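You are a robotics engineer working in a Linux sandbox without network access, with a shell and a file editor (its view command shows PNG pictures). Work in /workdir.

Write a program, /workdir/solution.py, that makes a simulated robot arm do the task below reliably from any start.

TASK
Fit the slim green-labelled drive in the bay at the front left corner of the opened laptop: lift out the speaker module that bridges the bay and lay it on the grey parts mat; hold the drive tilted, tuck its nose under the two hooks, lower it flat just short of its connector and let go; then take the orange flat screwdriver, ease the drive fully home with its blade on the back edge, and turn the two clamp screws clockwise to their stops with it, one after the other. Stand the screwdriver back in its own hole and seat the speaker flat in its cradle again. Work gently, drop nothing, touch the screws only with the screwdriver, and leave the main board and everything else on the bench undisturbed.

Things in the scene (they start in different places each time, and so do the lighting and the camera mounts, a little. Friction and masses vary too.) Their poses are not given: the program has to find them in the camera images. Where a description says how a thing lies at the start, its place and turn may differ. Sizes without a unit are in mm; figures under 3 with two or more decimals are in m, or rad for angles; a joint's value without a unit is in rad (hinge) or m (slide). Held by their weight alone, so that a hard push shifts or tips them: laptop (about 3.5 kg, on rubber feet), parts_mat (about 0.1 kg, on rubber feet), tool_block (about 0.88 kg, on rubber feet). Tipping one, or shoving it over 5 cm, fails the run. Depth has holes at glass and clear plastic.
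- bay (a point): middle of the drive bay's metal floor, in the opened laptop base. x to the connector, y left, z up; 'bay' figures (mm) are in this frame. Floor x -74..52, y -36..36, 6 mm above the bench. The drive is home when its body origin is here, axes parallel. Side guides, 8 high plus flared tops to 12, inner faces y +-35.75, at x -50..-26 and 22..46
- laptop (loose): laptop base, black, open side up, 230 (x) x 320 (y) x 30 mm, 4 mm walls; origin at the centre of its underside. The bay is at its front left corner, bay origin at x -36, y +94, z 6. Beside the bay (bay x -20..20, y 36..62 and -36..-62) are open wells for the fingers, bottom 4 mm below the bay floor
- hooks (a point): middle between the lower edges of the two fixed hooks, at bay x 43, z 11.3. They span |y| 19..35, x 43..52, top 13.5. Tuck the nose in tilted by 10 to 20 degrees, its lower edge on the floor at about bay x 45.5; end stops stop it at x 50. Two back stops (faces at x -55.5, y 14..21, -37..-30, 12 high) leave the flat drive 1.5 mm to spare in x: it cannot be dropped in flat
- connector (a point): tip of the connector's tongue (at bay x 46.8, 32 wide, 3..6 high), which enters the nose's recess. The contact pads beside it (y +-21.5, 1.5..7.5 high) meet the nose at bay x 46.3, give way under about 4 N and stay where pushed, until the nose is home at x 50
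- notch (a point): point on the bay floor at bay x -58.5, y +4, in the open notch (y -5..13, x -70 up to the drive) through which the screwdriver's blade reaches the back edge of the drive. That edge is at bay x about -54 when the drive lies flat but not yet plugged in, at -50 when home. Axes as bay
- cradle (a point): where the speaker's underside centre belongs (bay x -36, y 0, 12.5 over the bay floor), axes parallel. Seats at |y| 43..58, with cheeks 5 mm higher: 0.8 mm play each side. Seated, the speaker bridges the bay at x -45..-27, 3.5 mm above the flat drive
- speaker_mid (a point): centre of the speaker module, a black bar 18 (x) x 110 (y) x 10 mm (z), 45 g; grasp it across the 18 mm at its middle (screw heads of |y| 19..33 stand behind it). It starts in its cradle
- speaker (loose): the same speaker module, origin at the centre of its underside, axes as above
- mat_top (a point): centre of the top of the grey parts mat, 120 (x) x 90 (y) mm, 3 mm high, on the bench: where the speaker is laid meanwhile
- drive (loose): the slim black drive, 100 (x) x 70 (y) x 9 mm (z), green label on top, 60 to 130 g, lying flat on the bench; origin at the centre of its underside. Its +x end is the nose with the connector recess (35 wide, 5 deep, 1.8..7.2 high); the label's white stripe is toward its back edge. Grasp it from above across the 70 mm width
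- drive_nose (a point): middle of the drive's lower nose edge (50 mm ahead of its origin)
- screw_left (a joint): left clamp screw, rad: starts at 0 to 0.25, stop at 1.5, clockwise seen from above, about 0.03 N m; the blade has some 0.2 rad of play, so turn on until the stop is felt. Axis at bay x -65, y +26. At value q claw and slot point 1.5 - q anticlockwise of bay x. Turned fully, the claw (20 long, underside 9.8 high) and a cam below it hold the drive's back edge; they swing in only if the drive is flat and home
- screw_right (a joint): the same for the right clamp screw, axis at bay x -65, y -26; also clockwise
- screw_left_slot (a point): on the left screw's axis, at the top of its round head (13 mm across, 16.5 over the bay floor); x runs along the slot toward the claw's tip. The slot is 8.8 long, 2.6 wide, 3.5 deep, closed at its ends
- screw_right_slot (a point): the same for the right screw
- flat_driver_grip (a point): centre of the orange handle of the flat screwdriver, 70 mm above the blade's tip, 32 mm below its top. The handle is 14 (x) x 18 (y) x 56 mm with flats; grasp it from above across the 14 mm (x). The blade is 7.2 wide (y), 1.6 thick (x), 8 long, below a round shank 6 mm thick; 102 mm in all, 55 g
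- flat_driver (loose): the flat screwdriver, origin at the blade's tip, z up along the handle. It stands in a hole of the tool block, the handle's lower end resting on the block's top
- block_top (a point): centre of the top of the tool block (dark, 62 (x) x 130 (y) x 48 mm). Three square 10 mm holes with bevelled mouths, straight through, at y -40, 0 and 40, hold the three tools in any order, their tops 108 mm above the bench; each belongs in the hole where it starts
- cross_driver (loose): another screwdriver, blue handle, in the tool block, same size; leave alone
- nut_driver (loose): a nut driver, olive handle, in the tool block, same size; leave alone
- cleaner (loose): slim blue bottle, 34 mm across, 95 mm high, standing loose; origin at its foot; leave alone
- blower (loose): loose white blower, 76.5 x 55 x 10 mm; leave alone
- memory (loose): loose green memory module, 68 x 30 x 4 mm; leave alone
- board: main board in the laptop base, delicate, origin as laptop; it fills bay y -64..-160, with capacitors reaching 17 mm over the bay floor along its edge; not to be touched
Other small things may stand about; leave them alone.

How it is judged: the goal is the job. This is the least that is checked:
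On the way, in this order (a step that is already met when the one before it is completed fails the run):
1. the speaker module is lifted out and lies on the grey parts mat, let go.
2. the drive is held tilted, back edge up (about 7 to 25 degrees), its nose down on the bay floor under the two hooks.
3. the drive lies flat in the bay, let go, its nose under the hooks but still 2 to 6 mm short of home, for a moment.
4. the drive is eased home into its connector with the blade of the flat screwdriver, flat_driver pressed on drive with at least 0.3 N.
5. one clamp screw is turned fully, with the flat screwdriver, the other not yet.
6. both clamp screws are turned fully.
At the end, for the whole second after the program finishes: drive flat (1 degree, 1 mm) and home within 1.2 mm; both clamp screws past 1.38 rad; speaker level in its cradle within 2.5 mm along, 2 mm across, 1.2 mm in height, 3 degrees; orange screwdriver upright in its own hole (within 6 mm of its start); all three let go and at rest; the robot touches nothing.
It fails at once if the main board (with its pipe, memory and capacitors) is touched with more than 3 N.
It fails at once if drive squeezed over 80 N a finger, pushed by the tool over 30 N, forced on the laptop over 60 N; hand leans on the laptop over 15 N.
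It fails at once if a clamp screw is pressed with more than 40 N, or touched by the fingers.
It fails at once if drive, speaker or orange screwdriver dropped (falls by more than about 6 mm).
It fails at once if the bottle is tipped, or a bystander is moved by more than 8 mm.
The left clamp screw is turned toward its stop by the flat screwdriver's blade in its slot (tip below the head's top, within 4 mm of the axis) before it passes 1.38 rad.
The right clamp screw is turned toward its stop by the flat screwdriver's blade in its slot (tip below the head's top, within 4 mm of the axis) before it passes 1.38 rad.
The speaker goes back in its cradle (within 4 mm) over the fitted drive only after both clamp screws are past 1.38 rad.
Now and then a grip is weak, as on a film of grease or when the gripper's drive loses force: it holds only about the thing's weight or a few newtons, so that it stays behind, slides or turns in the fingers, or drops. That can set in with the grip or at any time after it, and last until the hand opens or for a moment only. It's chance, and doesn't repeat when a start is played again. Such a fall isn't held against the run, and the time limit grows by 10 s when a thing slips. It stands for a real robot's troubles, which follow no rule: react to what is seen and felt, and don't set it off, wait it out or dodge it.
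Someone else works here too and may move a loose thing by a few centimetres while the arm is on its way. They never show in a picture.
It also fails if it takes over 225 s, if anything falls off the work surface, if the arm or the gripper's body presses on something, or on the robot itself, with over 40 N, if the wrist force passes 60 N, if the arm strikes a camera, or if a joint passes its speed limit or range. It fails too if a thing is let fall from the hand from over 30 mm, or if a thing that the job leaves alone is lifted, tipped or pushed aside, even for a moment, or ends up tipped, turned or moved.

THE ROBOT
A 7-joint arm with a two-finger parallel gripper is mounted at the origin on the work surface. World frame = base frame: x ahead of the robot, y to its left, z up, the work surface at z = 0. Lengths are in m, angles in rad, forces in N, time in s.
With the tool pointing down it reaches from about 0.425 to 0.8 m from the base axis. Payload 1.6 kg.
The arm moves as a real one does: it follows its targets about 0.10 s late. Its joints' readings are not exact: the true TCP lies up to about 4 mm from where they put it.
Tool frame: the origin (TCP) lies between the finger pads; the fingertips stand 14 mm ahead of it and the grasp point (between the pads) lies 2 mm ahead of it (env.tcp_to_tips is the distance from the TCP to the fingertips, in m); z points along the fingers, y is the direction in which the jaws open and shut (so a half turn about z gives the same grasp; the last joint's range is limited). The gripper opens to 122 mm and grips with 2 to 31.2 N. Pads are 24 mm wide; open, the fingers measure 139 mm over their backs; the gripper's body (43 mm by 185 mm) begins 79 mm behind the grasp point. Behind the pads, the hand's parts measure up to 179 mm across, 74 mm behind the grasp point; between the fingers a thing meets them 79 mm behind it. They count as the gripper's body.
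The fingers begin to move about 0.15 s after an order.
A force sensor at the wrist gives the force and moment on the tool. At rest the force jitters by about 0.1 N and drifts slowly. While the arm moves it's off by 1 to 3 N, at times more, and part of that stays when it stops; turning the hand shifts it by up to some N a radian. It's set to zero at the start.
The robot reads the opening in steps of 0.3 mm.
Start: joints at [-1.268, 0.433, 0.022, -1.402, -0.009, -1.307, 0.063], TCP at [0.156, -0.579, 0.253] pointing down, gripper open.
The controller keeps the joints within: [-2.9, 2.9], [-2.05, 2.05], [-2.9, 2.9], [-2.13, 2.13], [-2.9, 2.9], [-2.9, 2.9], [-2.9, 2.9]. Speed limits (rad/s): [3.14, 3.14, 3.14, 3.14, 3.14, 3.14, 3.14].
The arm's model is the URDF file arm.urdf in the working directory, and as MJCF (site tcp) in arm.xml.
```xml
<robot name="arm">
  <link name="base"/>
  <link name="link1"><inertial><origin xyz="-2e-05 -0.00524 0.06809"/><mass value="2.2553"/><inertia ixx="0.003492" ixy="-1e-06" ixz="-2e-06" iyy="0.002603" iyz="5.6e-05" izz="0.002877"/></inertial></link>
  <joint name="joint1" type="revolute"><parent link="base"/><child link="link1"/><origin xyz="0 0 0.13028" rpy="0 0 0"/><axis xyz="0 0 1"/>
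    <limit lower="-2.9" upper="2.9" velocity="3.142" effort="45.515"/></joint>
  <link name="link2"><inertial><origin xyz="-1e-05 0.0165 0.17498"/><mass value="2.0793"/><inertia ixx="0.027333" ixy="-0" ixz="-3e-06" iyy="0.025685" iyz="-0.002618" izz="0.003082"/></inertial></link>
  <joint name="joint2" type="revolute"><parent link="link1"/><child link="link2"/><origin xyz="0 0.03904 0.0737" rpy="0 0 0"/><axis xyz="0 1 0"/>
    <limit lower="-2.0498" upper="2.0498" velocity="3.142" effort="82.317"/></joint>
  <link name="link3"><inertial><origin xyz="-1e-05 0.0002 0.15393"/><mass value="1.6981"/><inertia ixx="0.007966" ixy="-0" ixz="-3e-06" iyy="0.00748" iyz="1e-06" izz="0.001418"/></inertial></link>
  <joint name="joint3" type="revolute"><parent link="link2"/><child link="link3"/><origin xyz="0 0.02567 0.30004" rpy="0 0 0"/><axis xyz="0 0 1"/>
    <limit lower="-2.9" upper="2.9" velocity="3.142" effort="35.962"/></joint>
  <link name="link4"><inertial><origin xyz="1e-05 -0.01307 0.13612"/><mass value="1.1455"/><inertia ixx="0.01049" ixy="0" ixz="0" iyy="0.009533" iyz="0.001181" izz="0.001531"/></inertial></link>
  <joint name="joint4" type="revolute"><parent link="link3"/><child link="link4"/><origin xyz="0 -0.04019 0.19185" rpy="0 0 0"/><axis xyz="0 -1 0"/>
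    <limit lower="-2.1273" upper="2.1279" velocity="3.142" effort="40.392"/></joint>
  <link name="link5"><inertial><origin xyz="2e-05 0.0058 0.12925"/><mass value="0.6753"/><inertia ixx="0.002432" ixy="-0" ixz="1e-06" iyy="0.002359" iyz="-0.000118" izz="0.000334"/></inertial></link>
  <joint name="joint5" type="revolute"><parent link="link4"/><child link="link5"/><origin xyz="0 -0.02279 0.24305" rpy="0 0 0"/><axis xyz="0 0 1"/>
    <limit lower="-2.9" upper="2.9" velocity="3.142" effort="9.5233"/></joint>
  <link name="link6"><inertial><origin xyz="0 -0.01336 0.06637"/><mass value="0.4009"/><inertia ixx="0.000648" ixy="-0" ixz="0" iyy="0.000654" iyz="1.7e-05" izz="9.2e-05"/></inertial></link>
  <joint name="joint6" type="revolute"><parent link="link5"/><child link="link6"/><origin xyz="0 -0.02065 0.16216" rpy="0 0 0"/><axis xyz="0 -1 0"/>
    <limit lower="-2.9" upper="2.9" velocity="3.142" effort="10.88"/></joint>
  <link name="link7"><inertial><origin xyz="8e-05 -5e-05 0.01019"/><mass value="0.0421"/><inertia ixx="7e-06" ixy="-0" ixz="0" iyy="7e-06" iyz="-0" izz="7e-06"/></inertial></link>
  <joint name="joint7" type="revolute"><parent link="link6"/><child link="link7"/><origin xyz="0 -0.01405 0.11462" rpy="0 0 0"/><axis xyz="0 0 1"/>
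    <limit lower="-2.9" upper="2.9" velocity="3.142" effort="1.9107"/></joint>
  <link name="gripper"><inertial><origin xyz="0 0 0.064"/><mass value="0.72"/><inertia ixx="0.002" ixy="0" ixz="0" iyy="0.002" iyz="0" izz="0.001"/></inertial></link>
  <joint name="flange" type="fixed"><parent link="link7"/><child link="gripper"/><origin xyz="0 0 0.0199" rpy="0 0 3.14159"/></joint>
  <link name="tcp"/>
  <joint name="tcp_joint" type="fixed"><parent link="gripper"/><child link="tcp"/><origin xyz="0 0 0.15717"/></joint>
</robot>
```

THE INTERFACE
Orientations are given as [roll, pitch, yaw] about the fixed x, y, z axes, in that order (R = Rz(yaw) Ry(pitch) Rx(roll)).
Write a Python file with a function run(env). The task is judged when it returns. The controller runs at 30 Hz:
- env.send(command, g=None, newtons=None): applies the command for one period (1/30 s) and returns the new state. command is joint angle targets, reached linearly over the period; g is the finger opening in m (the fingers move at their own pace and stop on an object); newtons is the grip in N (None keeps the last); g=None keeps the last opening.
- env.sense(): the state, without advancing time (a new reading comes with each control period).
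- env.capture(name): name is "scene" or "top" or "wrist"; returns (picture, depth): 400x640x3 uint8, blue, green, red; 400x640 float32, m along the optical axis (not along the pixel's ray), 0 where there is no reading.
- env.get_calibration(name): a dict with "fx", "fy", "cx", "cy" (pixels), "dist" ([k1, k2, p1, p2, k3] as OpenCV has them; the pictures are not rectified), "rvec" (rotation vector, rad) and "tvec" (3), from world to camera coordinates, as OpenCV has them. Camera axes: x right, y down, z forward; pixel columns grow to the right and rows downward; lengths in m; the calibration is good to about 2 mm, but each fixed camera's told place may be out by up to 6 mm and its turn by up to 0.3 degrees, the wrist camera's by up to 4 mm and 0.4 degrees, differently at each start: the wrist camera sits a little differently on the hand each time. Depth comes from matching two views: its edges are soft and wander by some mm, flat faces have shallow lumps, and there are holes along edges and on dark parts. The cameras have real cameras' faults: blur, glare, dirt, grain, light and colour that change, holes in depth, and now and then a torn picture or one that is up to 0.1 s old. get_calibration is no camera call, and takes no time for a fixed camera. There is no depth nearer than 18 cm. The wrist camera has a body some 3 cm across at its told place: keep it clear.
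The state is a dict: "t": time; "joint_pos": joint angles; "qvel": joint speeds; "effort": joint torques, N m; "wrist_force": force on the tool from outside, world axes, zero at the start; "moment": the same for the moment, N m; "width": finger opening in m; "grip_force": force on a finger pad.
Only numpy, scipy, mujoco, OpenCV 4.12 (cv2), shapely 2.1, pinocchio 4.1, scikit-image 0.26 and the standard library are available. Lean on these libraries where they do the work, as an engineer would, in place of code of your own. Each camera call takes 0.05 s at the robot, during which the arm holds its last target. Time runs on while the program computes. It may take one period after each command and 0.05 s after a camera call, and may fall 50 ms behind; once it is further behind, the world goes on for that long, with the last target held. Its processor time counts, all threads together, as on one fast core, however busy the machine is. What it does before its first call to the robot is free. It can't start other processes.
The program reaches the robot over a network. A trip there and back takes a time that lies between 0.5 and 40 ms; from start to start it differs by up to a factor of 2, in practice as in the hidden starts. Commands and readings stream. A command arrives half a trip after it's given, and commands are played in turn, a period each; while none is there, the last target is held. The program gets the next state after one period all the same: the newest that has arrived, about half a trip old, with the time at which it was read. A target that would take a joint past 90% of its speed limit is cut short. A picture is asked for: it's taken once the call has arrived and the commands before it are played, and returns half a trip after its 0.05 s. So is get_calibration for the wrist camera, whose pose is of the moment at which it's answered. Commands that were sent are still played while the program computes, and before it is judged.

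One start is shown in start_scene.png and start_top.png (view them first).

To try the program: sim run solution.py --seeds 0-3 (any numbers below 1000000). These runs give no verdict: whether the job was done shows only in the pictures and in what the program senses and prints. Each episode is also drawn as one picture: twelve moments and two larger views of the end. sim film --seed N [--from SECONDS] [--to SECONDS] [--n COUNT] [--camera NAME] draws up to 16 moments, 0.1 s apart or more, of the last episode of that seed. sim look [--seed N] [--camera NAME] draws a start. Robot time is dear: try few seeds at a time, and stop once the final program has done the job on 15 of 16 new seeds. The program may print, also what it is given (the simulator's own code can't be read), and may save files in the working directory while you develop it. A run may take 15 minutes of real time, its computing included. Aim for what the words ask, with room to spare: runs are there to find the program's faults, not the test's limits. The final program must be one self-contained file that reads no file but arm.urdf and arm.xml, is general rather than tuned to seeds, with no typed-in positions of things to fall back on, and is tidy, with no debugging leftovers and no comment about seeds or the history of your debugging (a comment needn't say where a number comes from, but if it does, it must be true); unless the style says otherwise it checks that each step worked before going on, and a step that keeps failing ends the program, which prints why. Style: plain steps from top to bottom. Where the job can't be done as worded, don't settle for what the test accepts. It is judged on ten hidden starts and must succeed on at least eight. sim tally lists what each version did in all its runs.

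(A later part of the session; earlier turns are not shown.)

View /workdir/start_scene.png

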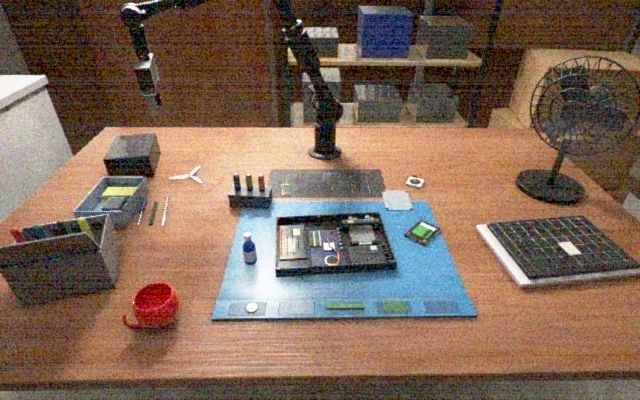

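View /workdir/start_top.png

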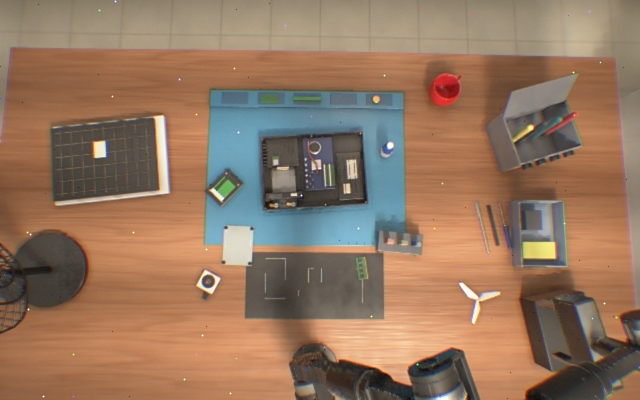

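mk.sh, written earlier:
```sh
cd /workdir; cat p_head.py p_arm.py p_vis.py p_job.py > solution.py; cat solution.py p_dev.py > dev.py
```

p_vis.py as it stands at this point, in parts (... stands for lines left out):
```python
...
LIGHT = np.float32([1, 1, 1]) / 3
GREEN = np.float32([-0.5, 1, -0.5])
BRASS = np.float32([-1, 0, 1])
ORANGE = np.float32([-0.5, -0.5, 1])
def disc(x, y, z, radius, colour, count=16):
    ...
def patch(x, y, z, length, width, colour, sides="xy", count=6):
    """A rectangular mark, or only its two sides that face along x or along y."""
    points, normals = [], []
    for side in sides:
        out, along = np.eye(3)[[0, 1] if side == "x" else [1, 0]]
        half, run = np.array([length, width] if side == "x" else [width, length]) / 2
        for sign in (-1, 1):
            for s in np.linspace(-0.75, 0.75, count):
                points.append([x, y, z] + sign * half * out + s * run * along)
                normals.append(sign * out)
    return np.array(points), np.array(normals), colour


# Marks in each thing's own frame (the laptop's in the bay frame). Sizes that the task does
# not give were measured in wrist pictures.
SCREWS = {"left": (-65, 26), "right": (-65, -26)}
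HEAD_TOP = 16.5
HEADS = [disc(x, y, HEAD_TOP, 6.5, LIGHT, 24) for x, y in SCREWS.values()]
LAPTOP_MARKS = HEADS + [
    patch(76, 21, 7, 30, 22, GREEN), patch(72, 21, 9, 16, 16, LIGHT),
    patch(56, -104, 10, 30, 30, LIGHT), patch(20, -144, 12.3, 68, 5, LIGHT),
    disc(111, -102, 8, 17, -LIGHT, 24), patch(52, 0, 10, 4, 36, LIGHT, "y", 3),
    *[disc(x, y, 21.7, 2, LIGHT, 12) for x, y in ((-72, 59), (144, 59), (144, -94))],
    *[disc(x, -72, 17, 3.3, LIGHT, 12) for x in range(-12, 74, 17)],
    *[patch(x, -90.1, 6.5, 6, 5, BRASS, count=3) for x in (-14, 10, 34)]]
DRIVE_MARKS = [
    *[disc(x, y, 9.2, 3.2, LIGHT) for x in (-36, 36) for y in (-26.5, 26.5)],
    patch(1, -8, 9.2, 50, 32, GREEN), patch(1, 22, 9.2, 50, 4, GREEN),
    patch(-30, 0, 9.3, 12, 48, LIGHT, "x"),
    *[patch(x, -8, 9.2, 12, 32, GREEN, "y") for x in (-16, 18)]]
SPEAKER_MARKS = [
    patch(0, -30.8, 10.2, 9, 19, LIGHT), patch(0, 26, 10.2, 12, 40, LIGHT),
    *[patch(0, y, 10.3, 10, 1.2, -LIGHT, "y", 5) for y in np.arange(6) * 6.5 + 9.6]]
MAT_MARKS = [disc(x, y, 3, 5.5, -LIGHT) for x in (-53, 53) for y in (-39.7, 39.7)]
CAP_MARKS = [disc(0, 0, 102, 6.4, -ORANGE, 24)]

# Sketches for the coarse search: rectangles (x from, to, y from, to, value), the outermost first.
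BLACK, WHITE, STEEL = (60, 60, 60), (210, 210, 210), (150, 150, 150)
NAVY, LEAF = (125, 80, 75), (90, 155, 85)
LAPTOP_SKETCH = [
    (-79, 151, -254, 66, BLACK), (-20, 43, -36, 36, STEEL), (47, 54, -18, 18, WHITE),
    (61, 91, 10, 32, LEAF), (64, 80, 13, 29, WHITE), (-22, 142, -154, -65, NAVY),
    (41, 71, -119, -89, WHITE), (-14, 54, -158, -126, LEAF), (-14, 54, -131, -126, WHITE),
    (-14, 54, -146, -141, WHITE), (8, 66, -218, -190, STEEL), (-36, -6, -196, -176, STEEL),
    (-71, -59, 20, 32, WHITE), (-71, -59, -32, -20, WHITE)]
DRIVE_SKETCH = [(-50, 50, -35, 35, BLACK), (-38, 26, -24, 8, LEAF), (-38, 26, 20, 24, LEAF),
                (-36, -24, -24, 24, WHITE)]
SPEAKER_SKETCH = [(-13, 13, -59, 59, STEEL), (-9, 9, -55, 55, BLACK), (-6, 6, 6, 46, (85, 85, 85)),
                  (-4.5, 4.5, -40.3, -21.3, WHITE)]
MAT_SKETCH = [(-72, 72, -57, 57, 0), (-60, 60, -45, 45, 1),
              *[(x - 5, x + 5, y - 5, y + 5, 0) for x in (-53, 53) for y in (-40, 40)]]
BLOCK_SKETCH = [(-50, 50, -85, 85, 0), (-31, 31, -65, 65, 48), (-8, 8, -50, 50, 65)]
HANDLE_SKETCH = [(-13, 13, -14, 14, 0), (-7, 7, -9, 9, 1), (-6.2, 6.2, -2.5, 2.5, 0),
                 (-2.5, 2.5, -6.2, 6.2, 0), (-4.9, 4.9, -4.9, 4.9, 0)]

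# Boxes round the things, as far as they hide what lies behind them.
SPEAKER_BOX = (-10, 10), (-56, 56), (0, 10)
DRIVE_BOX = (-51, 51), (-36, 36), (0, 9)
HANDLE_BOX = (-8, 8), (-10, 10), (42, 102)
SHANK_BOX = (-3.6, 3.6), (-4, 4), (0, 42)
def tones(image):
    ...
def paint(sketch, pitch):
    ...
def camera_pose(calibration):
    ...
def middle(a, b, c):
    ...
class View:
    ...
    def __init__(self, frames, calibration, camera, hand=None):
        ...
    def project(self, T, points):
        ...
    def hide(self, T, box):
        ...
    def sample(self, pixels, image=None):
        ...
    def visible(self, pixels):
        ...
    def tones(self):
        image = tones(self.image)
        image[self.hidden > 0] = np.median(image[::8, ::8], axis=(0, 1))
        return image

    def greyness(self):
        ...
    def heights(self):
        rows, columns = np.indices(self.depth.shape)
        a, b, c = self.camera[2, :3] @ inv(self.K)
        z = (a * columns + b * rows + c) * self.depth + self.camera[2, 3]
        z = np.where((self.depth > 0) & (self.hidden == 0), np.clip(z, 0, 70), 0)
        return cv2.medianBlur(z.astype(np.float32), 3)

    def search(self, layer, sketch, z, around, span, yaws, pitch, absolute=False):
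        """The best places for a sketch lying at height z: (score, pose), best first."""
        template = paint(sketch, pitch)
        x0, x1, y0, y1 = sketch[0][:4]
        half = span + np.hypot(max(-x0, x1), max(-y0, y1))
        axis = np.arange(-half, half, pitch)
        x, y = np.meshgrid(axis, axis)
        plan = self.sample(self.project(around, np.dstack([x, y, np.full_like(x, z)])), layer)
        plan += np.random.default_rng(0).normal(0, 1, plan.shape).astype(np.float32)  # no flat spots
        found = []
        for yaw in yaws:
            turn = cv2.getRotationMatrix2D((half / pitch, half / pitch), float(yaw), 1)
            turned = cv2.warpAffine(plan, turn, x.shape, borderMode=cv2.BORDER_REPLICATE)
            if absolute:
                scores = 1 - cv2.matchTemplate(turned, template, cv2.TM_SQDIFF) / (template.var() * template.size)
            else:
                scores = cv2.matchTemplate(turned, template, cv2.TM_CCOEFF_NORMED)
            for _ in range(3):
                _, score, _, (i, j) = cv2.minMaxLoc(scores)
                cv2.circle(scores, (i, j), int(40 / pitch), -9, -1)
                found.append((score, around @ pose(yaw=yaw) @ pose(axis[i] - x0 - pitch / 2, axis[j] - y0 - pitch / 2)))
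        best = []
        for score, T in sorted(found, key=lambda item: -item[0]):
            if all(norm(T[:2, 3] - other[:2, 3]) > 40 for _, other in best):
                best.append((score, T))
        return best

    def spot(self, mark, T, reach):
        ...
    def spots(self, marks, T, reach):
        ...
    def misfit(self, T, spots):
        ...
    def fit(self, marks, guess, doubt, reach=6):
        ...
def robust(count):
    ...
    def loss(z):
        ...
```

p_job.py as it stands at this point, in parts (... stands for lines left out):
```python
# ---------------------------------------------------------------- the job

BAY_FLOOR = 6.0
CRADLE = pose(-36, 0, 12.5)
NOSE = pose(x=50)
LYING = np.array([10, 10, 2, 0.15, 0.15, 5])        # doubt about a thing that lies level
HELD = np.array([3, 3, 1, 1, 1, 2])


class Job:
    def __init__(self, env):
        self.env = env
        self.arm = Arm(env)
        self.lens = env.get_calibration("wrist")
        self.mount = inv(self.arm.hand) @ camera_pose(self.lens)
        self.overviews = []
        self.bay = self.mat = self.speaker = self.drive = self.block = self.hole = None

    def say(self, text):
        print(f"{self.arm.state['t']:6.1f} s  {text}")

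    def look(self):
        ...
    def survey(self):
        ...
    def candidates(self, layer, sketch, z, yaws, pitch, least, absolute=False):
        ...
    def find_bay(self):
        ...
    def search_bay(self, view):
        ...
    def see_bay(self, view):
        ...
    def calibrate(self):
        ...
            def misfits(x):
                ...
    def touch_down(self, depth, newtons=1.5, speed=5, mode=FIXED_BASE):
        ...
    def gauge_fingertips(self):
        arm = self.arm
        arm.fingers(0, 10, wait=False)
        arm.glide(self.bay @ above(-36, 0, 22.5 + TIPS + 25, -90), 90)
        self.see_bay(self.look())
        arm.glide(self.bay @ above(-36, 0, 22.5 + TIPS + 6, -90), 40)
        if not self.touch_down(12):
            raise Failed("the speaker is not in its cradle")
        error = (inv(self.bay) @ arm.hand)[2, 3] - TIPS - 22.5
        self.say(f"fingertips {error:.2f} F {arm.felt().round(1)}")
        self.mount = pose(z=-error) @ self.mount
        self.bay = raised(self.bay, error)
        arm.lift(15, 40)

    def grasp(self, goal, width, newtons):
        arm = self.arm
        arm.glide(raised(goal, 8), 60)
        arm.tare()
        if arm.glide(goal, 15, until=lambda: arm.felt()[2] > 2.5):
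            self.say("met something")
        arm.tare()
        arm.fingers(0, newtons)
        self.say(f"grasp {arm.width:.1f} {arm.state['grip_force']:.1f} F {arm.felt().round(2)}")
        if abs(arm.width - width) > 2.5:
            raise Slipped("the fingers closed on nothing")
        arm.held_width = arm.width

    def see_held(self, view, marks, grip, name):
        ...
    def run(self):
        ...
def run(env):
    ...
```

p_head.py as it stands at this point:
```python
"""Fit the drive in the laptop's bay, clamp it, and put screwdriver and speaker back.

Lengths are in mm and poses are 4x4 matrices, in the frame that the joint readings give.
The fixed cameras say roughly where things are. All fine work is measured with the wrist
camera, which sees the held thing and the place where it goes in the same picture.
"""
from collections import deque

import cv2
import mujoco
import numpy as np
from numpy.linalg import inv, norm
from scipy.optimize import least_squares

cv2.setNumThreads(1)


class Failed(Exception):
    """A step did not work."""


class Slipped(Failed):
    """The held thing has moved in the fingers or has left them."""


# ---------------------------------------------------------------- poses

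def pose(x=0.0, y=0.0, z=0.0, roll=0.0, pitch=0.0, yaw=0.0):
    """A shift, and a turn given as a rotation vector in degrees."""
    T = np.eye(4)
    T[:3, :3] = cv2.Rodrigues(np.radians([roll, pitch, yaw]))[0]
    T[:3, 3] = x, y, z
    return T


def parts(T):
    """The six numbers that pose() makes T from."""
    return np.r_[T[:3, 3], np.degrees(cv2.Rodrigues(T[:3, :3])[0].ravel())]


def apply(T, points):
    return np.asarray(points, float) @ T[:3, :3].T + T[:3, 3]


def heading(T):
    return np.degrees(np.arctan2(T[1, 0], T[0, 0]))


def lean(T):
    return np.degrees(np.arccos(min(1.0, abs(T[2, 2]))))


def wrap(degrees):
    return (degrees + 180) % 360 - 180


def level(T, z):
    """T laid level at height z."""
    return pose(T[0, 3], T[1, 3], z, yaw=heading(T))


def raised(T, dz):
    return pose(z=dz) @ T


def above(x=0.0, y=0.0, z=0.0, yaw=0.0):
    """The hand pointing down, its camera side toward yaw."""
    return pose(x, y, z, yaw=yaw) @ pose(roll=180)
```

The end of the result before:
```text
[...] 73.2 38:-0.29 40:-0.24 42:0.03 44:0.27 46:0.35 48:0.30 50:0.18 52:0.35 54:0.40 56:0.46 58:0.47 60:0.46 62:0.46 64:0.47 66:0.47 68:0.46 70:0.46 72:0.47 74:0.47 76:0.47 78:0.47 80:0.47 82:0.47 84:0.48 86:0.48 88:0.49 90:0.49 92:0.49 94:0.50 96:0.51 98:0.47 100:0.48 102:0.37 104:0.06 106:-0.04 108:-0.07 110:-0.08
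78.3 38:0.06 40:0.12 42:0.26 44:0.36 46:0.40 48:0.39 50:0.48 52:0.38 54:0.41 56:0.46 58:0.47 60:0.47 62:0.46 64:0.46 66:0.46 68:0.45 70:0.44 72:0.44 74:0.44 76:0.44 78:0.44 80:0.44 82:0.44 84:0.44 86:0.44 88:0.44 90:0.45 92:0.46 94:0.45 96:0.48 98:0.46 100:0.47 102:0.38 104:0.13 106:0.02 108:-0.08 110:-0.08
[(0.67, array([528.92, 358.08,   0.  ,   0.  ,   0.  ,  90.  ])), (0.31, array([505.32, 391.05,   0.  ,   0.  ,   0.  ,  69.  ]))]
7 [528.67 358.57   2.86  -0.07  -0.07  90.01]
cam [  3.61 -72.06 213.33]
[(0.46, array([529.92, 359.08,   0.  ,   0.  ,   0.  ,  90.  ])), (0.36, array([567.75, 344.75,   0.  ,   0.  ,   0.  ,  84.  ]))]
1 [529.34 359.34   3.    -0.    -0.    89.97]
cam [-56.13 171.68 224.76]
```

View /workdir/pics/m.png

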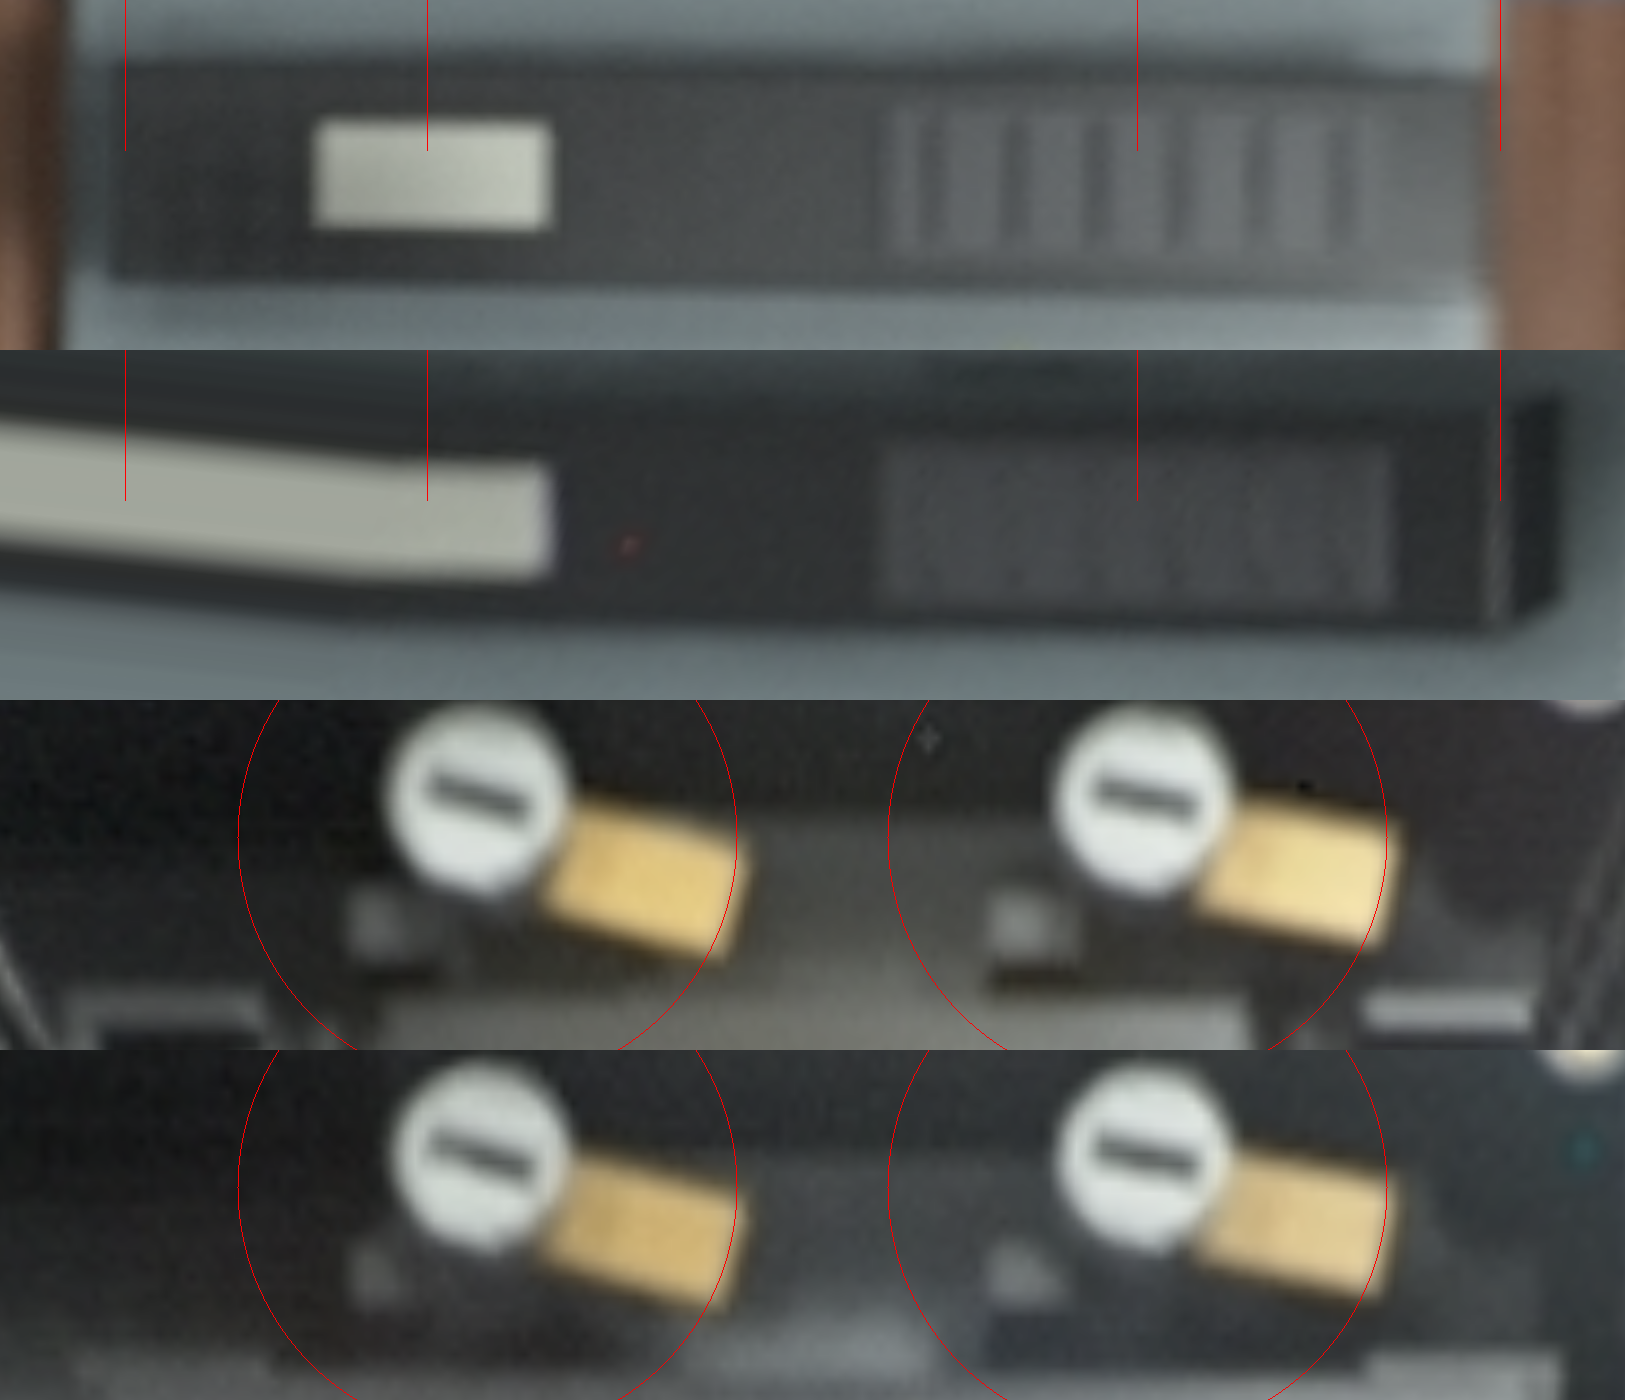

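```bash
cd /workdir; python3 - <<'E'
s=open('p_vis.py').read()
a=s.index("DRIVE_MARKS = ["); b=s.index("# Sketches for")
s=s[:a]+'''DRIVE_MARKS = [
    *[disc(x, y, 9.2, 3.2, LIGHT) for x, side in ((-36, 26.85), (36, 26.72)) for y in (-side, side)],
    patch(0.75, -8, 9.2, 50, 32, GREEN), patch(0.75, 22, 9.2, 50, 4, GREEN),
    patch(-30.1, 0, 9.3, 12, 48, LIGHT, "x"),
    *[patch(x, -8, 9.2, 12, 32, GREEN, "y") for x in (-16, 18)]]
SPEAKER_MARKS = [
    patch(0, -30, 10.1, 9, 19, LIGHT), patch(0, 26.1, 10.1, 12, 40, LIGHT),
    *[patch(0, y, 10.2, 10, 1.2, -LIGHT, "y", 5) for y in np.arange(6) * 6.5 + 10]]
CLAW_MARK = patch(14.5, 0, 12, 10, 9, BRASS, "y")
CAP_MARK = disc(0, 0, 102, 6.4, -ORANGE, 24)
HOLE_MARK = patch(0, 0, 48, 13, 13, -LIGHT)
HANDLE_ENDS = np.array([(0, 9, 52.3), (0, 6.4, 98)])   # of the plain orange, at groove and cap

'''+s[b:]
s=s.replace("(-4.5, 4.5, -40.3, -21.3, WHITE)","(-4.5, 4.5, -39.5, -20.5, WHITE)")
s=s.replace("HANDLE_SKETCH =","HOLE_SKETCH = [(-13, 13, -13, 13, 1), (-6.5, 6.5, -6.5, 6.5, 0)]\nHANDLE_SKETCH =")
s=s.replace('''        image = tones(self.image)
        image[self.hidden > 0] = np.median(image[::8, ::8], axis=(0, 1))
        return image
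''','''        return tones(self.image)
''')
s=s.replace("np.where((self.depth > 0) & (self.hidden == 0), np.clip","np.where(self.depth > 0, np.clip")
s=s.replace('''    def search(self, layer''','''    def patched(self, layer):
        """The layer with its hidden parts filled in from their surroundings."""
        layer = np.atleast_3d(layer)
        shown = np.float32(self.hidden == 0)[..., None]
        fill = np.atleast_3d(cv2.blur(layer * shown, (71, 31))) / (cv2.blur(shown, (71, 31))[..., None] + 1e-3)
        return np.where(shown > 0, layer, fill)

    def search(self, layer''')
s=s.replace("np.full_like(x, z)])), layer)","np.full_like(x, z)])), self.patched(layer))")
open('p_vis.py','w').write(s)

s=open('p_job.py').read()
a=s.index("    def grasp(self")
head=s[:a]
head=head.replace('''LYING = np.array([10, 10, 2, 0.15, 0.15, 5])        # doubt about a thing that lies level
HELD = np.array([3, 3, 1, 1, 1, 2])
''','''LYING = np.array([10, 10, 2, 0.15, 0.15, 5])        # doubt about a thing that lies level

Thing = namedtuple("Thing", "name marks enough sketch top box grasp width newtons play")
SPEAKER = Thing("speaker", SPEAKER_MARKS, 1, SPEAKER_SKETCH, 10, [SPEAKER_BOX],
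                above(z=TIPS + 2.5, yaw=-90), 18, 20, np.array([0.2, 2, 0.5, 1, 0.1, 0.2]))
DRIVE = Thing("drive", DRIVE_MARKS, 5, DRIVE_SKETCH, 9, [DRIVE_BOX],
              above(z=TIPS + 1.3), 70, 30, np.array([2, 1, 0.5, 0.3, 0.7, 1]))
DRIVER = Thing("screwdriver", None, None, None, 102, [HANDLE_BOX, SHANK_BOX],
               above(z=64, yaw=90), 14, 31, None)
''')
head=head.replace("self.bay = self.mat = self.speaker = self.drive = self.block = self.hole = None","""self.bay = self.mat = self.block = self.hole = self.drive_start = None
        self.places = {}                    # where the loose things were last known to lie
        self.held = self.grip = None        # the thing in the hand, and its pose there""")
body='''    def clear(self, z):
        """Rise until the TCP is at least this high."""
        if self.arm.target[2, 3] < z - 1:
            self.arm.lift(z - self.arm.target[2, 3], 120)

    def carried(self):
        return self.arm.hand @ self.grip

    def inspect(self):
        """Look, and make sure that the held thing is still where it was in the fingers."""
        view = self.look()
        moved = self.regauge(view)
        if moved:
            raise Slipped(f"the {self.held.name} has moved in the fingers")
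        return view

    def regauge(self, view):
        """Measure the held thing's pose in the hand. True if it has slipped."""
        thing, before = self.held, self.grip
        if thing is DRIVER:
            self.grip = self.gauge_driver(view)
        else:
            T, count = view.fit(thing.marks, view.hand @ before, thing.play, 4)
            if count < thing.enough:
                T = self.gauge_slipped(view)
            self.grip = inv(view.hand) @ T
        change = parts(inv(before) @ self.grip)
        self.say(f"  {thing.name} in hand {change.round(2)}")
        for box in thing.box:
            view.hide(view.hand @ self.grip, box)
        return norm(change[:3]) > 2 or norm(change[3:]) > 2

    def gauge_slipped(self, view):
        """Search the held thing among the poses that sliding and turning between the pads allow."""
        thing, best = self.held, (0, view.hand @ self.grip)
        for tilt in (0, -10, 10, -20, 20, -32, 32):
            for sink in (0, 6):
                guess = view.hand @ pose(z=sink, pitch=tilt) @ self.grip
                score, guess = view.search(view.tones(), thing.sketch, thing.top, guess, 15, [0], 1.2)[0]
                best = max(best, (score, guess), key=lambda item: item[0])
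        return view.fit(thing.marks, best[1], 6 * thing.play, 8)[0]

    def gauge_driver(self, view):
        """The screwdriver's pose in the hand, from where the orange of its handle begins and ends."""
        def placed(x):
            return pose(z=x[0], pitch=x[1]) @ self.grip

        ends = view.project(view.hand @ self.grip, HANDLE_ENDS)
        rows = np.arange(170, 399, 0.5)
        columns = np.polyval(np.polyfit(ends[:, 1], ends[:, 0], 1), rows)
        orange = np.mean([view.sample(np.c_[columns + d, rows][None])[0] for d in range(-4, 5)], axis=0) @ ORANGE
        centre = np.searchsorted(rows, view.project(view.hand, (9, 0, -4))[1])
        pale = np.flatnonzero(orange < 0.5 * np.median(orange[centre - 20:centre + 20]))
        slope, found = np.gradient(cv2.GaussianBlur(orange, (1, 0), 0, sigmaY=1.5).ravel()), []
        for sign, edge in ((1, pale[pale < centre][-1:]), (-1, pale[pale > centre][:1])):
            if not len(edge) or not 5 <= edge[0] < len(rows) - 6:
                raise Failed("the screwdriver's handle is not to be seen")
            near = slice(edge[0] - 5, edge[0] + 6)
            found.append(np.average(rows[near], weights=np.maximum(sign * slope[near], 1e-6) ** 3))
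        x = least_squares(lambda x: view.project(view.hand @ placed(x), HANDLE_ENDS)[:, 1] - found, [0.0, 0.0]).x
        self.say(f"  handle rows {(found - ends[:, 1]).round(2)} {x.round(2)}")
        return placed(x) if abs(x[0]) > 1.5 or abs(x[1]) > 1.2 else self.grip

    def grasp(self, thing, place):
        arm = self.arm
        goal = place @ thing.grasp
        arm.glide(raised(goal, 7), 70)
        arm.tare()
        arm.glide(goal, 12, until=lambda: arm.felt()[2] > 2.5)
        if arm.hand[2, 3] > goal[2, 3] + 2:
            arm.lift(30)
            raise Failed(f"the fingers met something beside the {thing.name}")
        arm.tare()
        arm.fingers(0, thing.newtons)
        self.say(f"grasp {thing.name} {arm.width:.1f} {arm.state['grip_force']:.1f} F {arm.felt().round(2)}")
        if abs(arm.width - thing.width) > 2.5:
            self.release(thing, 50)
            raise Failed(f"the fingers missed the {thing.name}")
        arm.held_width = arm.width
        self.held, self.grip = thing, inv(arm.hand) @ place
        self.grip[1, 3] = 0     # the closing fingers centre it

    def release(self, thing, rise):
        arm = self.arm
        if self.held:
            self.places[thing.name] = self.carried()
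        self.held = None
        arm.fingers(thing.width + (7 if thing is SPEAKER else 12))
        arm.lift(rise)

    def find(self, thing):
        """Look for the speaker or the drive near where it was last known to lie."""
        arm, guess = self.arm, self.places[thing.name]
        self.clear(75)
        arm.fingers(thing.width + 50, wait=False)
        arm.travel(level(guess, guess[2, 3] + 70) @ thing.grasp)
        view = self.look()
        for score, T in view.search(view.tones(), thing.sketch, thing.top, level(guess, guess[2, 3]),
                                    70, range(0, 360, 5), 1.6)[:2]:
            T, count = view.fit(thing.marks, T, LYING * [1, 1, 1, 2, 2, 1], 7)
            self.say(f"find {thing.name} {score:.2f} {count} {parts(T).round(2)}")
            if score > 0.45 and count >= thing.enough:
                return T
        raise Failed(f"the {thing.name} was not found")

    def take(self, thing):
        """Pick up the speaker or the drive from wherever it lies."""
        arm = self.arm
        if self.held is thing:
            return
        place = self.places[thing.name] if self.cradled(thing) else self.find(thing)
        if self.cradled(thing):
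            self.clear(55)
            arm.fingers(25, wait=False)
            arm.travel(raised(place, 25) @ thing.grasp)
            view = self.look()
            self.see_bay(view)
            place, count = view.fit(thing.marks, self.bay @ CRADLE, np.array([0.5, 1, 0.02, 0.02, 0.02, 0.1]))
            self.say(f"speaker {parts(inv(self.bay @ CRADLE) @ place).round(2)} {count}")
        else:
            arm.fingers(thing.width + 16, wait=False)
            arm.travel(level(place, place[2, 3] + 30) @ thing.grasp)
            place, count = self.look().fit(thing.marks, place, LYING * [1, 1, 0.3, 1, 1, 1])
            self.say(f"{thing.name} {parts(place).round(2)} {count}")
        if count < thing.enough:
            raise Failed(f"the {thing.name} is not where it was")
        self.places[thing.name] = place
        self.grasp(thing, place)
        arm.lift(9, 20)
        self.inspect()

    def cradled(self, thing):
        offset = parts(inv(self.bay @ CRADLE) @ self.places[thing.name])
        return thing is SPEAKER and norm(offset[:3]) < 3

    def lay(self, place):
        """Lay the held thing down on a level surface and let go."""
        arm, thing = self.arm, self.held
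        arm.glide(raised(place, 14), 80, self.grip)
        slipped = self.regauge(self.look())
        arm.glide(raised(place, 9 if slipped else 3.5), 30, self.grip)
        met = self.touch_down(16)
        self.say(f"laid {met} {parts(inv(place) @ self.carried()).round(2)} F {arm.felt().round(1)}")
        if not met:
            raise Failed(f"the {thing.name} met nothing when it was lowered")
        self.release(thing, 60)
        self.places[thing.name] = place

    def park_speaker(self):
        arm = self.arm
        self.take(SPEAKER)
        self.clear(80)
        known = [] if self.mat is None else [self.mat]
        for guess in chain(known, self.candidates(View.greyness, MAT_SKETCH, 3, np.arange(-90, 90, 7.5), 4, 0.6)):
            arm.travel(guess @ above(-30, 0, 105))
            view = self.look()
            self.regauge(view)
            score, self.mat = view.search(view.greyness(), MAT_SKETCH, 3, guess, 60, range(-30, 31, 3), 1.5)[0]
            self.say(f"mat {parts(self.mat).round(1)} {score:.2f}")
            if score > 0.45:
                break
        else:
            raise Failed("the parts mat was not found")
        self.lay(self.mat @ pose(z=3, yaw=90))
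        place, count = self.look().fit(SPEAKER_MARKS, self.places["speaker"], LYING)
        self.say(f"speaker on mat {parts(inv(self.places['speaker']) @ place).round(2)} {count}")
        if not count:
            raise Failed("the speaker does not lie on the mat")
        self.places["speaker"] = place

    def insert_drive(self):
        arm = self.arm
        if "drive" not in self.places:
            self.places["drive"] = next(self.candidates(View.tones, DRIVE_SKETCH, 9, range(0, 360, 12), 4, 0.55))
        self.take(DRIVE)
        if self.drive_start is None:
            self.drive_start = self.places["drive"]
        self.clear(75)
        arm.travel(self.bay @ pose(30, 0, 45, pitch=25) @ inv(self.grip @ NOSE))
        # The tilt shrinks all the way, so that no joint turns back while the nose is in the bay.
        for x, z, tilt, speed in ((35, 16, 22, 40), (38.5, 3, 19.5, 15), (39.5, 0.3, 18, 5), (45.2, 0, 13, 5),
                                  (46.2, 0, 7.5, 5), (46.6, 0, 2, 5), (46.6, 0, 0, 5)):
            self.see_bay(self.inspect())
            if z > 10:
                arm.tare()
            self.say(f"nose {parts(inv(self.bay) @ self.carried() @ NOSE).round(2)} F {arm.felt(self.bay, 6).round(2)}")
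            if arm.glide(self.bay @ pose(x, 0, z, pitch=tilt), speed, self.grip @ NOSE, turn=5,
                         until=lambda: norm(arm.felt()[:3]) > 14):
                raise Failed("the drive jams")
        self.say(f"flat F {arm.felt(self.bay, 6).round(2)}")
        self.release(DRIVE, 60)
        short = self.drive_short(self.look())
        if not 1.2 < short < 6:
            raise Failed("the drive does not lie just short of its connector")

    def drive_short(self, view):
        """How far the drive, lying flat in the bay, is from home."""
        self.see_bay(view)
        place, count = view.fit(DRIVE_MARKS, self.bay @ pose(x=-2), np.array([3, 1, 0.3, 0.2, 0.5, 1]))
        x, y, z, roll, pitch, yaw = parts(inv(self.bay) @ place)
        self.say(f"drive in bay {parts(inv(self.bay) @ place).round(2)} {count}")
        self.places["drive"] = place
        if count < 4 or abs(y) > 2 or abs(z) > 1.5 or max(abs(roll), abs(pitch)) > 2.5:
            raise Failed("the drive does not lie flat in the bay")
        return -x

    def find_block(self):
        """Go and look at the tool block; returns the picture."""
        self.clear(200)
        known = [] if self.block is None else [self.block]
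        for guess in chain(known, self.candidates(View.heights, BLOCK_SKETCH, 48, np.arange(-90, 90, 7.5), 5, 0.5, True)):
            self.arm.travel(guess @ above(0, 60, 200, -90))
            view = self.look()
            if self.held:
                self.regauge(view)
            score, block = view.search(view.heights(), BLOCK_SKETCH, 48, guess, 60, range(-30, 31, 2), 2, True)[0]
            self.say(f"block {parts(block).round(1)} {score:.2f}")
            if score > 0.6:
                self.block = block
                return view
        raise Failed("the tool block was not found")

    def take_driver(self):
        arm = self.arm
        if self.held is DRIVER:
            return
        self.clear(120)
        arm.fingers(80, wait=False)
        view = self.find_block()
        grid = np.dstack([*np.meshgrid(np.arange(-12, 13), np.arange(-12, 13)), np.full((25, 25), 95)])
        redness = [(view.sample(view.project(self.block @ pose(y=y), grid)) @ [0, -1, 1]).mean() for y in (-40, 0, 40)]
        self.hole = pose(y=40 * (np.argmax(redness) - 1))
        guess = self.block @ self.hole @ pose(z=6, yaw=180)
        arm.travel(guess @ above(0, -72, 135, 90))
        view = self.look()
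        score, place = view.search(view.image @ ORANGE, HANDLE_SKETCH, 99, guess, 10, range(-30, 31, 2), 0.5)[0]
        place, count = view.fit([CAP_MARK], place, np.array([5, 5, 0.01, 0.01, 0.01, 0.01]))
        self.say(f"tool {np.round(redness)} {parts(inv(guess) @ place).round(1)} {score:.2f} {count}")
        if score < 0.5 or not count:
            raise Failed("the orange screwdriver was not found in the block")
        arm.fingers(34, wait=False)
        arm.glide(raised(place, 62) @ DRIVER.grasp, 120)
        self.grasp(DRIVER, place)
        arm.lift(15, 30)
        self.inspect()
        self.clear(200)
        self.inspect()
        arm.travel(self.bay @ pose(-58.5, 4, 120) @ inv(self.grip))

    def aim(self, goal, gap):
        """Bring the held thing to `gap` above a pose in the bay frame, correcting by what is seen."""
        arm = self.arm
        goal = pose(z=gap) @ goal
        arm.glide(self.bay @ pose(z=7) @ goal, 90, self.grip, turn=70)
        self.see_bay(self.inspect())
        arm.glide(self.bay @ goal, 20, self.grip)
        arm.rest_base()
        for _ in range(4):
            view = self.inspect()
            self.see_bay(view)
            miss = (self.bay @ goal)[:3, 3] - self.carried()[:3, 3]
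            self.say(f"aim miss {miss.round(2)}")
            if norm(miss[:2]) < 0.2:
                break
            arm.glide(pose(*miss[:2]) @ arm.target @ self.grip, 5, self.grip, WRIST)
        return view

    def push_drive_home(self):
        arm = self.arm
        self.take_driver()
        self.aim(pose(-58.5, 4, 3), 10)
        if self.touch_down(10, 2, 12):
            arm.lift(20)
            raise Failed("the blade does not enter the notch")
        arm.tare()
        start = arm.target @ self.grip
        arm.glide(self.bay @ pose(x=20) @ inv(self.bay) @ start, 5, self.grip, WRIST,
                  until=lambda: arm.felt(self.bay)[0] < -11)
        self.say(f"pushed {parts(inv(self.bay) @ self.carried()).round(2)} F {arm.felt(self.bay).round(2)}")
        arm.glide(start, 20, self.grip, WRIST)
        arm.lift(28, 50)
        if self.drive_short(self.inspect()) > 0.6:
            raise Failed("the drive is not home")

    def claw_angle(self, view, side):
        """Degrees that a clamp screw's claw points anticlockwise of bay x."""
        axis = self.bay @ pose(*SCREWS[side])
        angles = np.arange(-15, 105, 2)
        grid = np.dstack([*np.meshgrid(np.arange(10, 19), np.arange(-4, 5)), np.full((9, 9), 12)])
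        brass = [(view.sample(view.project(axis @ pose(yaw=a), grid)) @ BRASS).mean() for a in angles]
        claw = axis @ pose(yaw=angles[np.argmax(brass)])
        spots = view.spots([CLAW_MARK], claw, 2)
        if not spots:
            raise Failed(f"the {side} claw is not to be seen")
        turn = least_squares(lambda x: view.misfit(claw @ pose(yaw=x[0]), spots).ravel(), [0.0]).x[0]
        self.say(f"claw {side} {angles[np.argmax(brass)]} {turn:.1f} {max(brass):.0f}")
        return angles[np.argmax(brass)] + turn

    def turn_screw(self, side):
        arm = self.arm
        self.take_driver()
        x, y = SCREWS[side]
        angle = self.claws.get(side, 80)
        arm.glide(self.bay @ pose(x, y, HEAD_TOP + 14, yaw=angle - 90), 90, self.grip, turn=70)
        view = self.inspect()
        self.see_bay(view)
        angle = self.claws[side] = self.claw_angle(view, side)
        slot = pose(x, y, HEAD_TOP, yaw=angle - 90)
        for offset in ((0, 0), (0.5, 0), (-0.5, 0), (0, 0.9), (0, -0.9)):
            self.aim(slot @ pose(*offset), 2)
            self.touch_down(self.blade_height() + 2.8, 1.5, 4)
            self.say(f"blade {parts(inv(self.bay @ slot) @ self.carried()).round(2)} F {arm.felt(self.bay).round(2)}")
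            if self.blade_height() < -1.6:
                break
        else:
            raise Failed(f"the blade does not enter the {side} slot")
        start = arm.target @ self.grip
        arm.glide(start @ pose(yaw=-max(angle - 2, 0)), 10, self.grip, WRIST, turn=40,
                  until=lambda: abs(arm.felt()[5]) > 0.3)
        self.say(f"turned F {arm.felt(self.bay).round(2)}")
        arm.tare()
        stopped = arm.glide(start @ pose(yaw=-angle - 25), 10, self.grip, WRIST, turn=8,
                            until=lambda: arm.felt()[5] > 0.08)
        self.say(f"stop {stopped} {heading(inv(self.bay) @ self.carried()) + 90:.1f} F {arm.felt(self.bay).round(2)}")
        arm.glide(arm.target @ self.grip @ pose(yaw=6), 10, self.grip, WRIST)
        arm.lift(17, 30)
        view = self.look()
        slipped = self.regauge(view)
        self.see_bay(view)
        self.claws[side] = self.claw_angle(view, side)
        if self.claws[side] > 3.5:
            raise (Slipped if slipped else Failed)(f"the {side} screw is not at its stop")

    def blade_height(self):
        return (inv(self.bay) @ self.carried())[2, 3] - HEAD_TOP

    def return_driver(self):
        arm = self.arm
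        if self.held is not DRIVER:
            return
        self.find_block()
        hole = self.block @ self.hole
        arm.glide(hole @ pose(z=66, yaw=180), 90, self.grip)
        view = self.look()
        self.regauge(view)
        score, hole = view.search(view.image @ LIGHT, HOLE_SKETCH, 48, hole, 5, [0], 0.5)[0]
        hole, count = view.fit([HOLE_MARK], hole, np.array([3, 3, 0.01, 0.01, 0.01, 0.01]), 3)
        self.say(f"hole {parts(inv(self.block @ self.hole) @ hole).round(1)} {score:.2f} {count}")
        arm.glide(hole @ pose(z=53, yaw=180), 40, self.grip)
        if not self.touch_down(12, 2, 10) and not self.touch_down(30, 3, 35):
            self.touch_down(12)
        self.say(f"stood {parts(inv(hole) @ self.carried()).round(2)} F {arm.felt().round(1)}")
        if self.carried()[2, 3] > 12:
            raise Failed("the screwdriver does not go down into its hole")
        self.release(DRIVER, 70)
        self.clear(170)

    def seat_speaker(self):
        arm = self.arm
        self.take(SPEAKER)
        self.clear(80)
        arm.travel(self.bay @ pose(z=35) @ CRADLE @ inv(self.grip))
        self.aim(CRADLE, 7)
        self.touch_down(10)
        offset = parts(inv(self.bay @ CRADLE) @ self.carried())
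        self.say(f"seated {offset.round(2)} F {arm.felt(self.bay).round(2)}")
        if offset[2] > 1.5:
            raise Failed("the speaker does not go down into its cradle")
        self.release(SPEAKER, 45)
        view = self.look()
        self.see_bay(view)
        place, count = view.fit(SPEAKER_MARKS, self.bay @ CRADLE, np.array([2, 2, 0.5, 1, 0.1, 1]))
        offset = parts(inv(self.bay @ CRADLE) @ place)
        self.say(f"speaker in cradle {offset.round(2)} {count}")
        self.places["speaker"] = place
        if not count or norm(offset[:3]) > 2:
            raise Failed("the speaker is not seated")

    def recover(self):
        pass

    def attempt(self, step, *arguments):
        for tries_left in (2, 1, 0):
            try:
                return step(*arguments)
            except Failed as failure:
                self.say(f"{step.__name__}: {failure}")
                raise


def run(env):
    job = Job(env)
    try:
        job.survey()
        job.attempt(job.find_bay)
        job.attempt(job.calibrate)
        job.attempt(job.gauge_fingertips)
        job.attempt(job.park_speaker)
        job.attempt(job.insert_drive)
        job.attempt(job.push_drive_home)
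        job.attempt(job.turn_screw, "left")
        job.attempt(job.turn_screw, "right")
        job.attempt(job.return_driver)
        job.attempt(job.seat_speaker)
        job.say("Done.")
    except Failed as failure:
        print("Stopped:", failure)
'''
head=head.replace("        self.held = self.grip = None","        self.claws = {}\n        self.held = self.grip = None")
head=head.replace("        arm.lift(15, 40)\n","        arm.lift(20, 50)\n        self.places[\"speaker\"] = self.bay @ CRADLE\n")
open('p_job.py','w').write(head+body)
s=open('p_head.py').read().replace("from collections import deque","from collections import deque, namedtuple\nfrom itertools import chain"); open('p_head.py','w').write(s)
E
sh mk.sh; sim run dev.py --seeds 1
```

```text
seed 1: ran (40.75 s, 2.02 s of it while the program computed)
  peaks (forces smoothed over 0.04 s; joint_speed as a share of its limit): {'wrist_N': 5.62, 'joint_speed': 0.68}
  printed:
    TAG 0.4968
       3.8 s  search bay [561.54 203.6    5.88   0.36  -0.04   5.82] 18
       6.4 s  search bay [561.82 200.33   5.69   0.31  -0.16   5.82] 18
       8.5 s  search bay [561.38 203.67   5.83   0.46  -0.04   5.91] 17
      10.7 s  search bay [564.87 204.11   6.11   0.66  -0.35   5.78] 15
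      10.7 s  calibrated [ 1.49  1.49 -0.   -0.11  0.11  0.   -1.76 -1.74 -0.14 -0.18  0.18  0.05] 0.09
      12.5 s    bay [-0.21 -0.27  0.09 -0.03  0.01  0.  ] 17
      15.3 s  fingertips 0.37 F [-0.6  0.3  3.8 -0.   0.  -0. ]
      17.4 s    bay [ 0.   -0.09 -0.16 -0.08 -0.01  0.02] 13
      17.4 s  speaker [ 0.06  0.37  0.    0.    0.   -0.05] 8
      19.8 s  grasp speaker 17.8 20.0 F [-0.01 -0.11  0.02  0.01  0.    0.01]
      21.1 s    speaker in hand [-0.16 -0.33  0.44 -0.16 -0.01  0.14]
      24.2 s    speaker in hand [ 0.1   0.13 -0.05 -0.14  0.    0.02]
      24.2 s  mat [526.9 360.    0.    0.    0.   -3. ] 0.81
      26.3 s    speaker in hand [-0.06  0.05 -0.11  0.15 -0.    0.08]
      28.6 s  laid True [-0.1  -0.    0.39  0.02  0.05  0.01] F [-0.  -0.1  3.5  0.   0.  -0. ]
      30.8 s  speaker on mat [-0.19 -0.06  0.28 -0.02 -0.    0.89] 7
      33.8 s  find drive 0.91 6 [370.77 373.15   0.19   0.24   0.3  -93.21]
      35.6 s  drive [370.77 372.98  -0.06   0.41   0.33 -93.18] 5
      38.2 s  grasp drive 69.8 30.0 F [-0.19  0.01  0.14  0.   -0.    0.  ]
      39.4 s  insert_drive: it has left the fingers
    Stopped: it has left the fingers
seed 1 drawn, picture: /workdir/pics/film_22_1.png
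1 run
```

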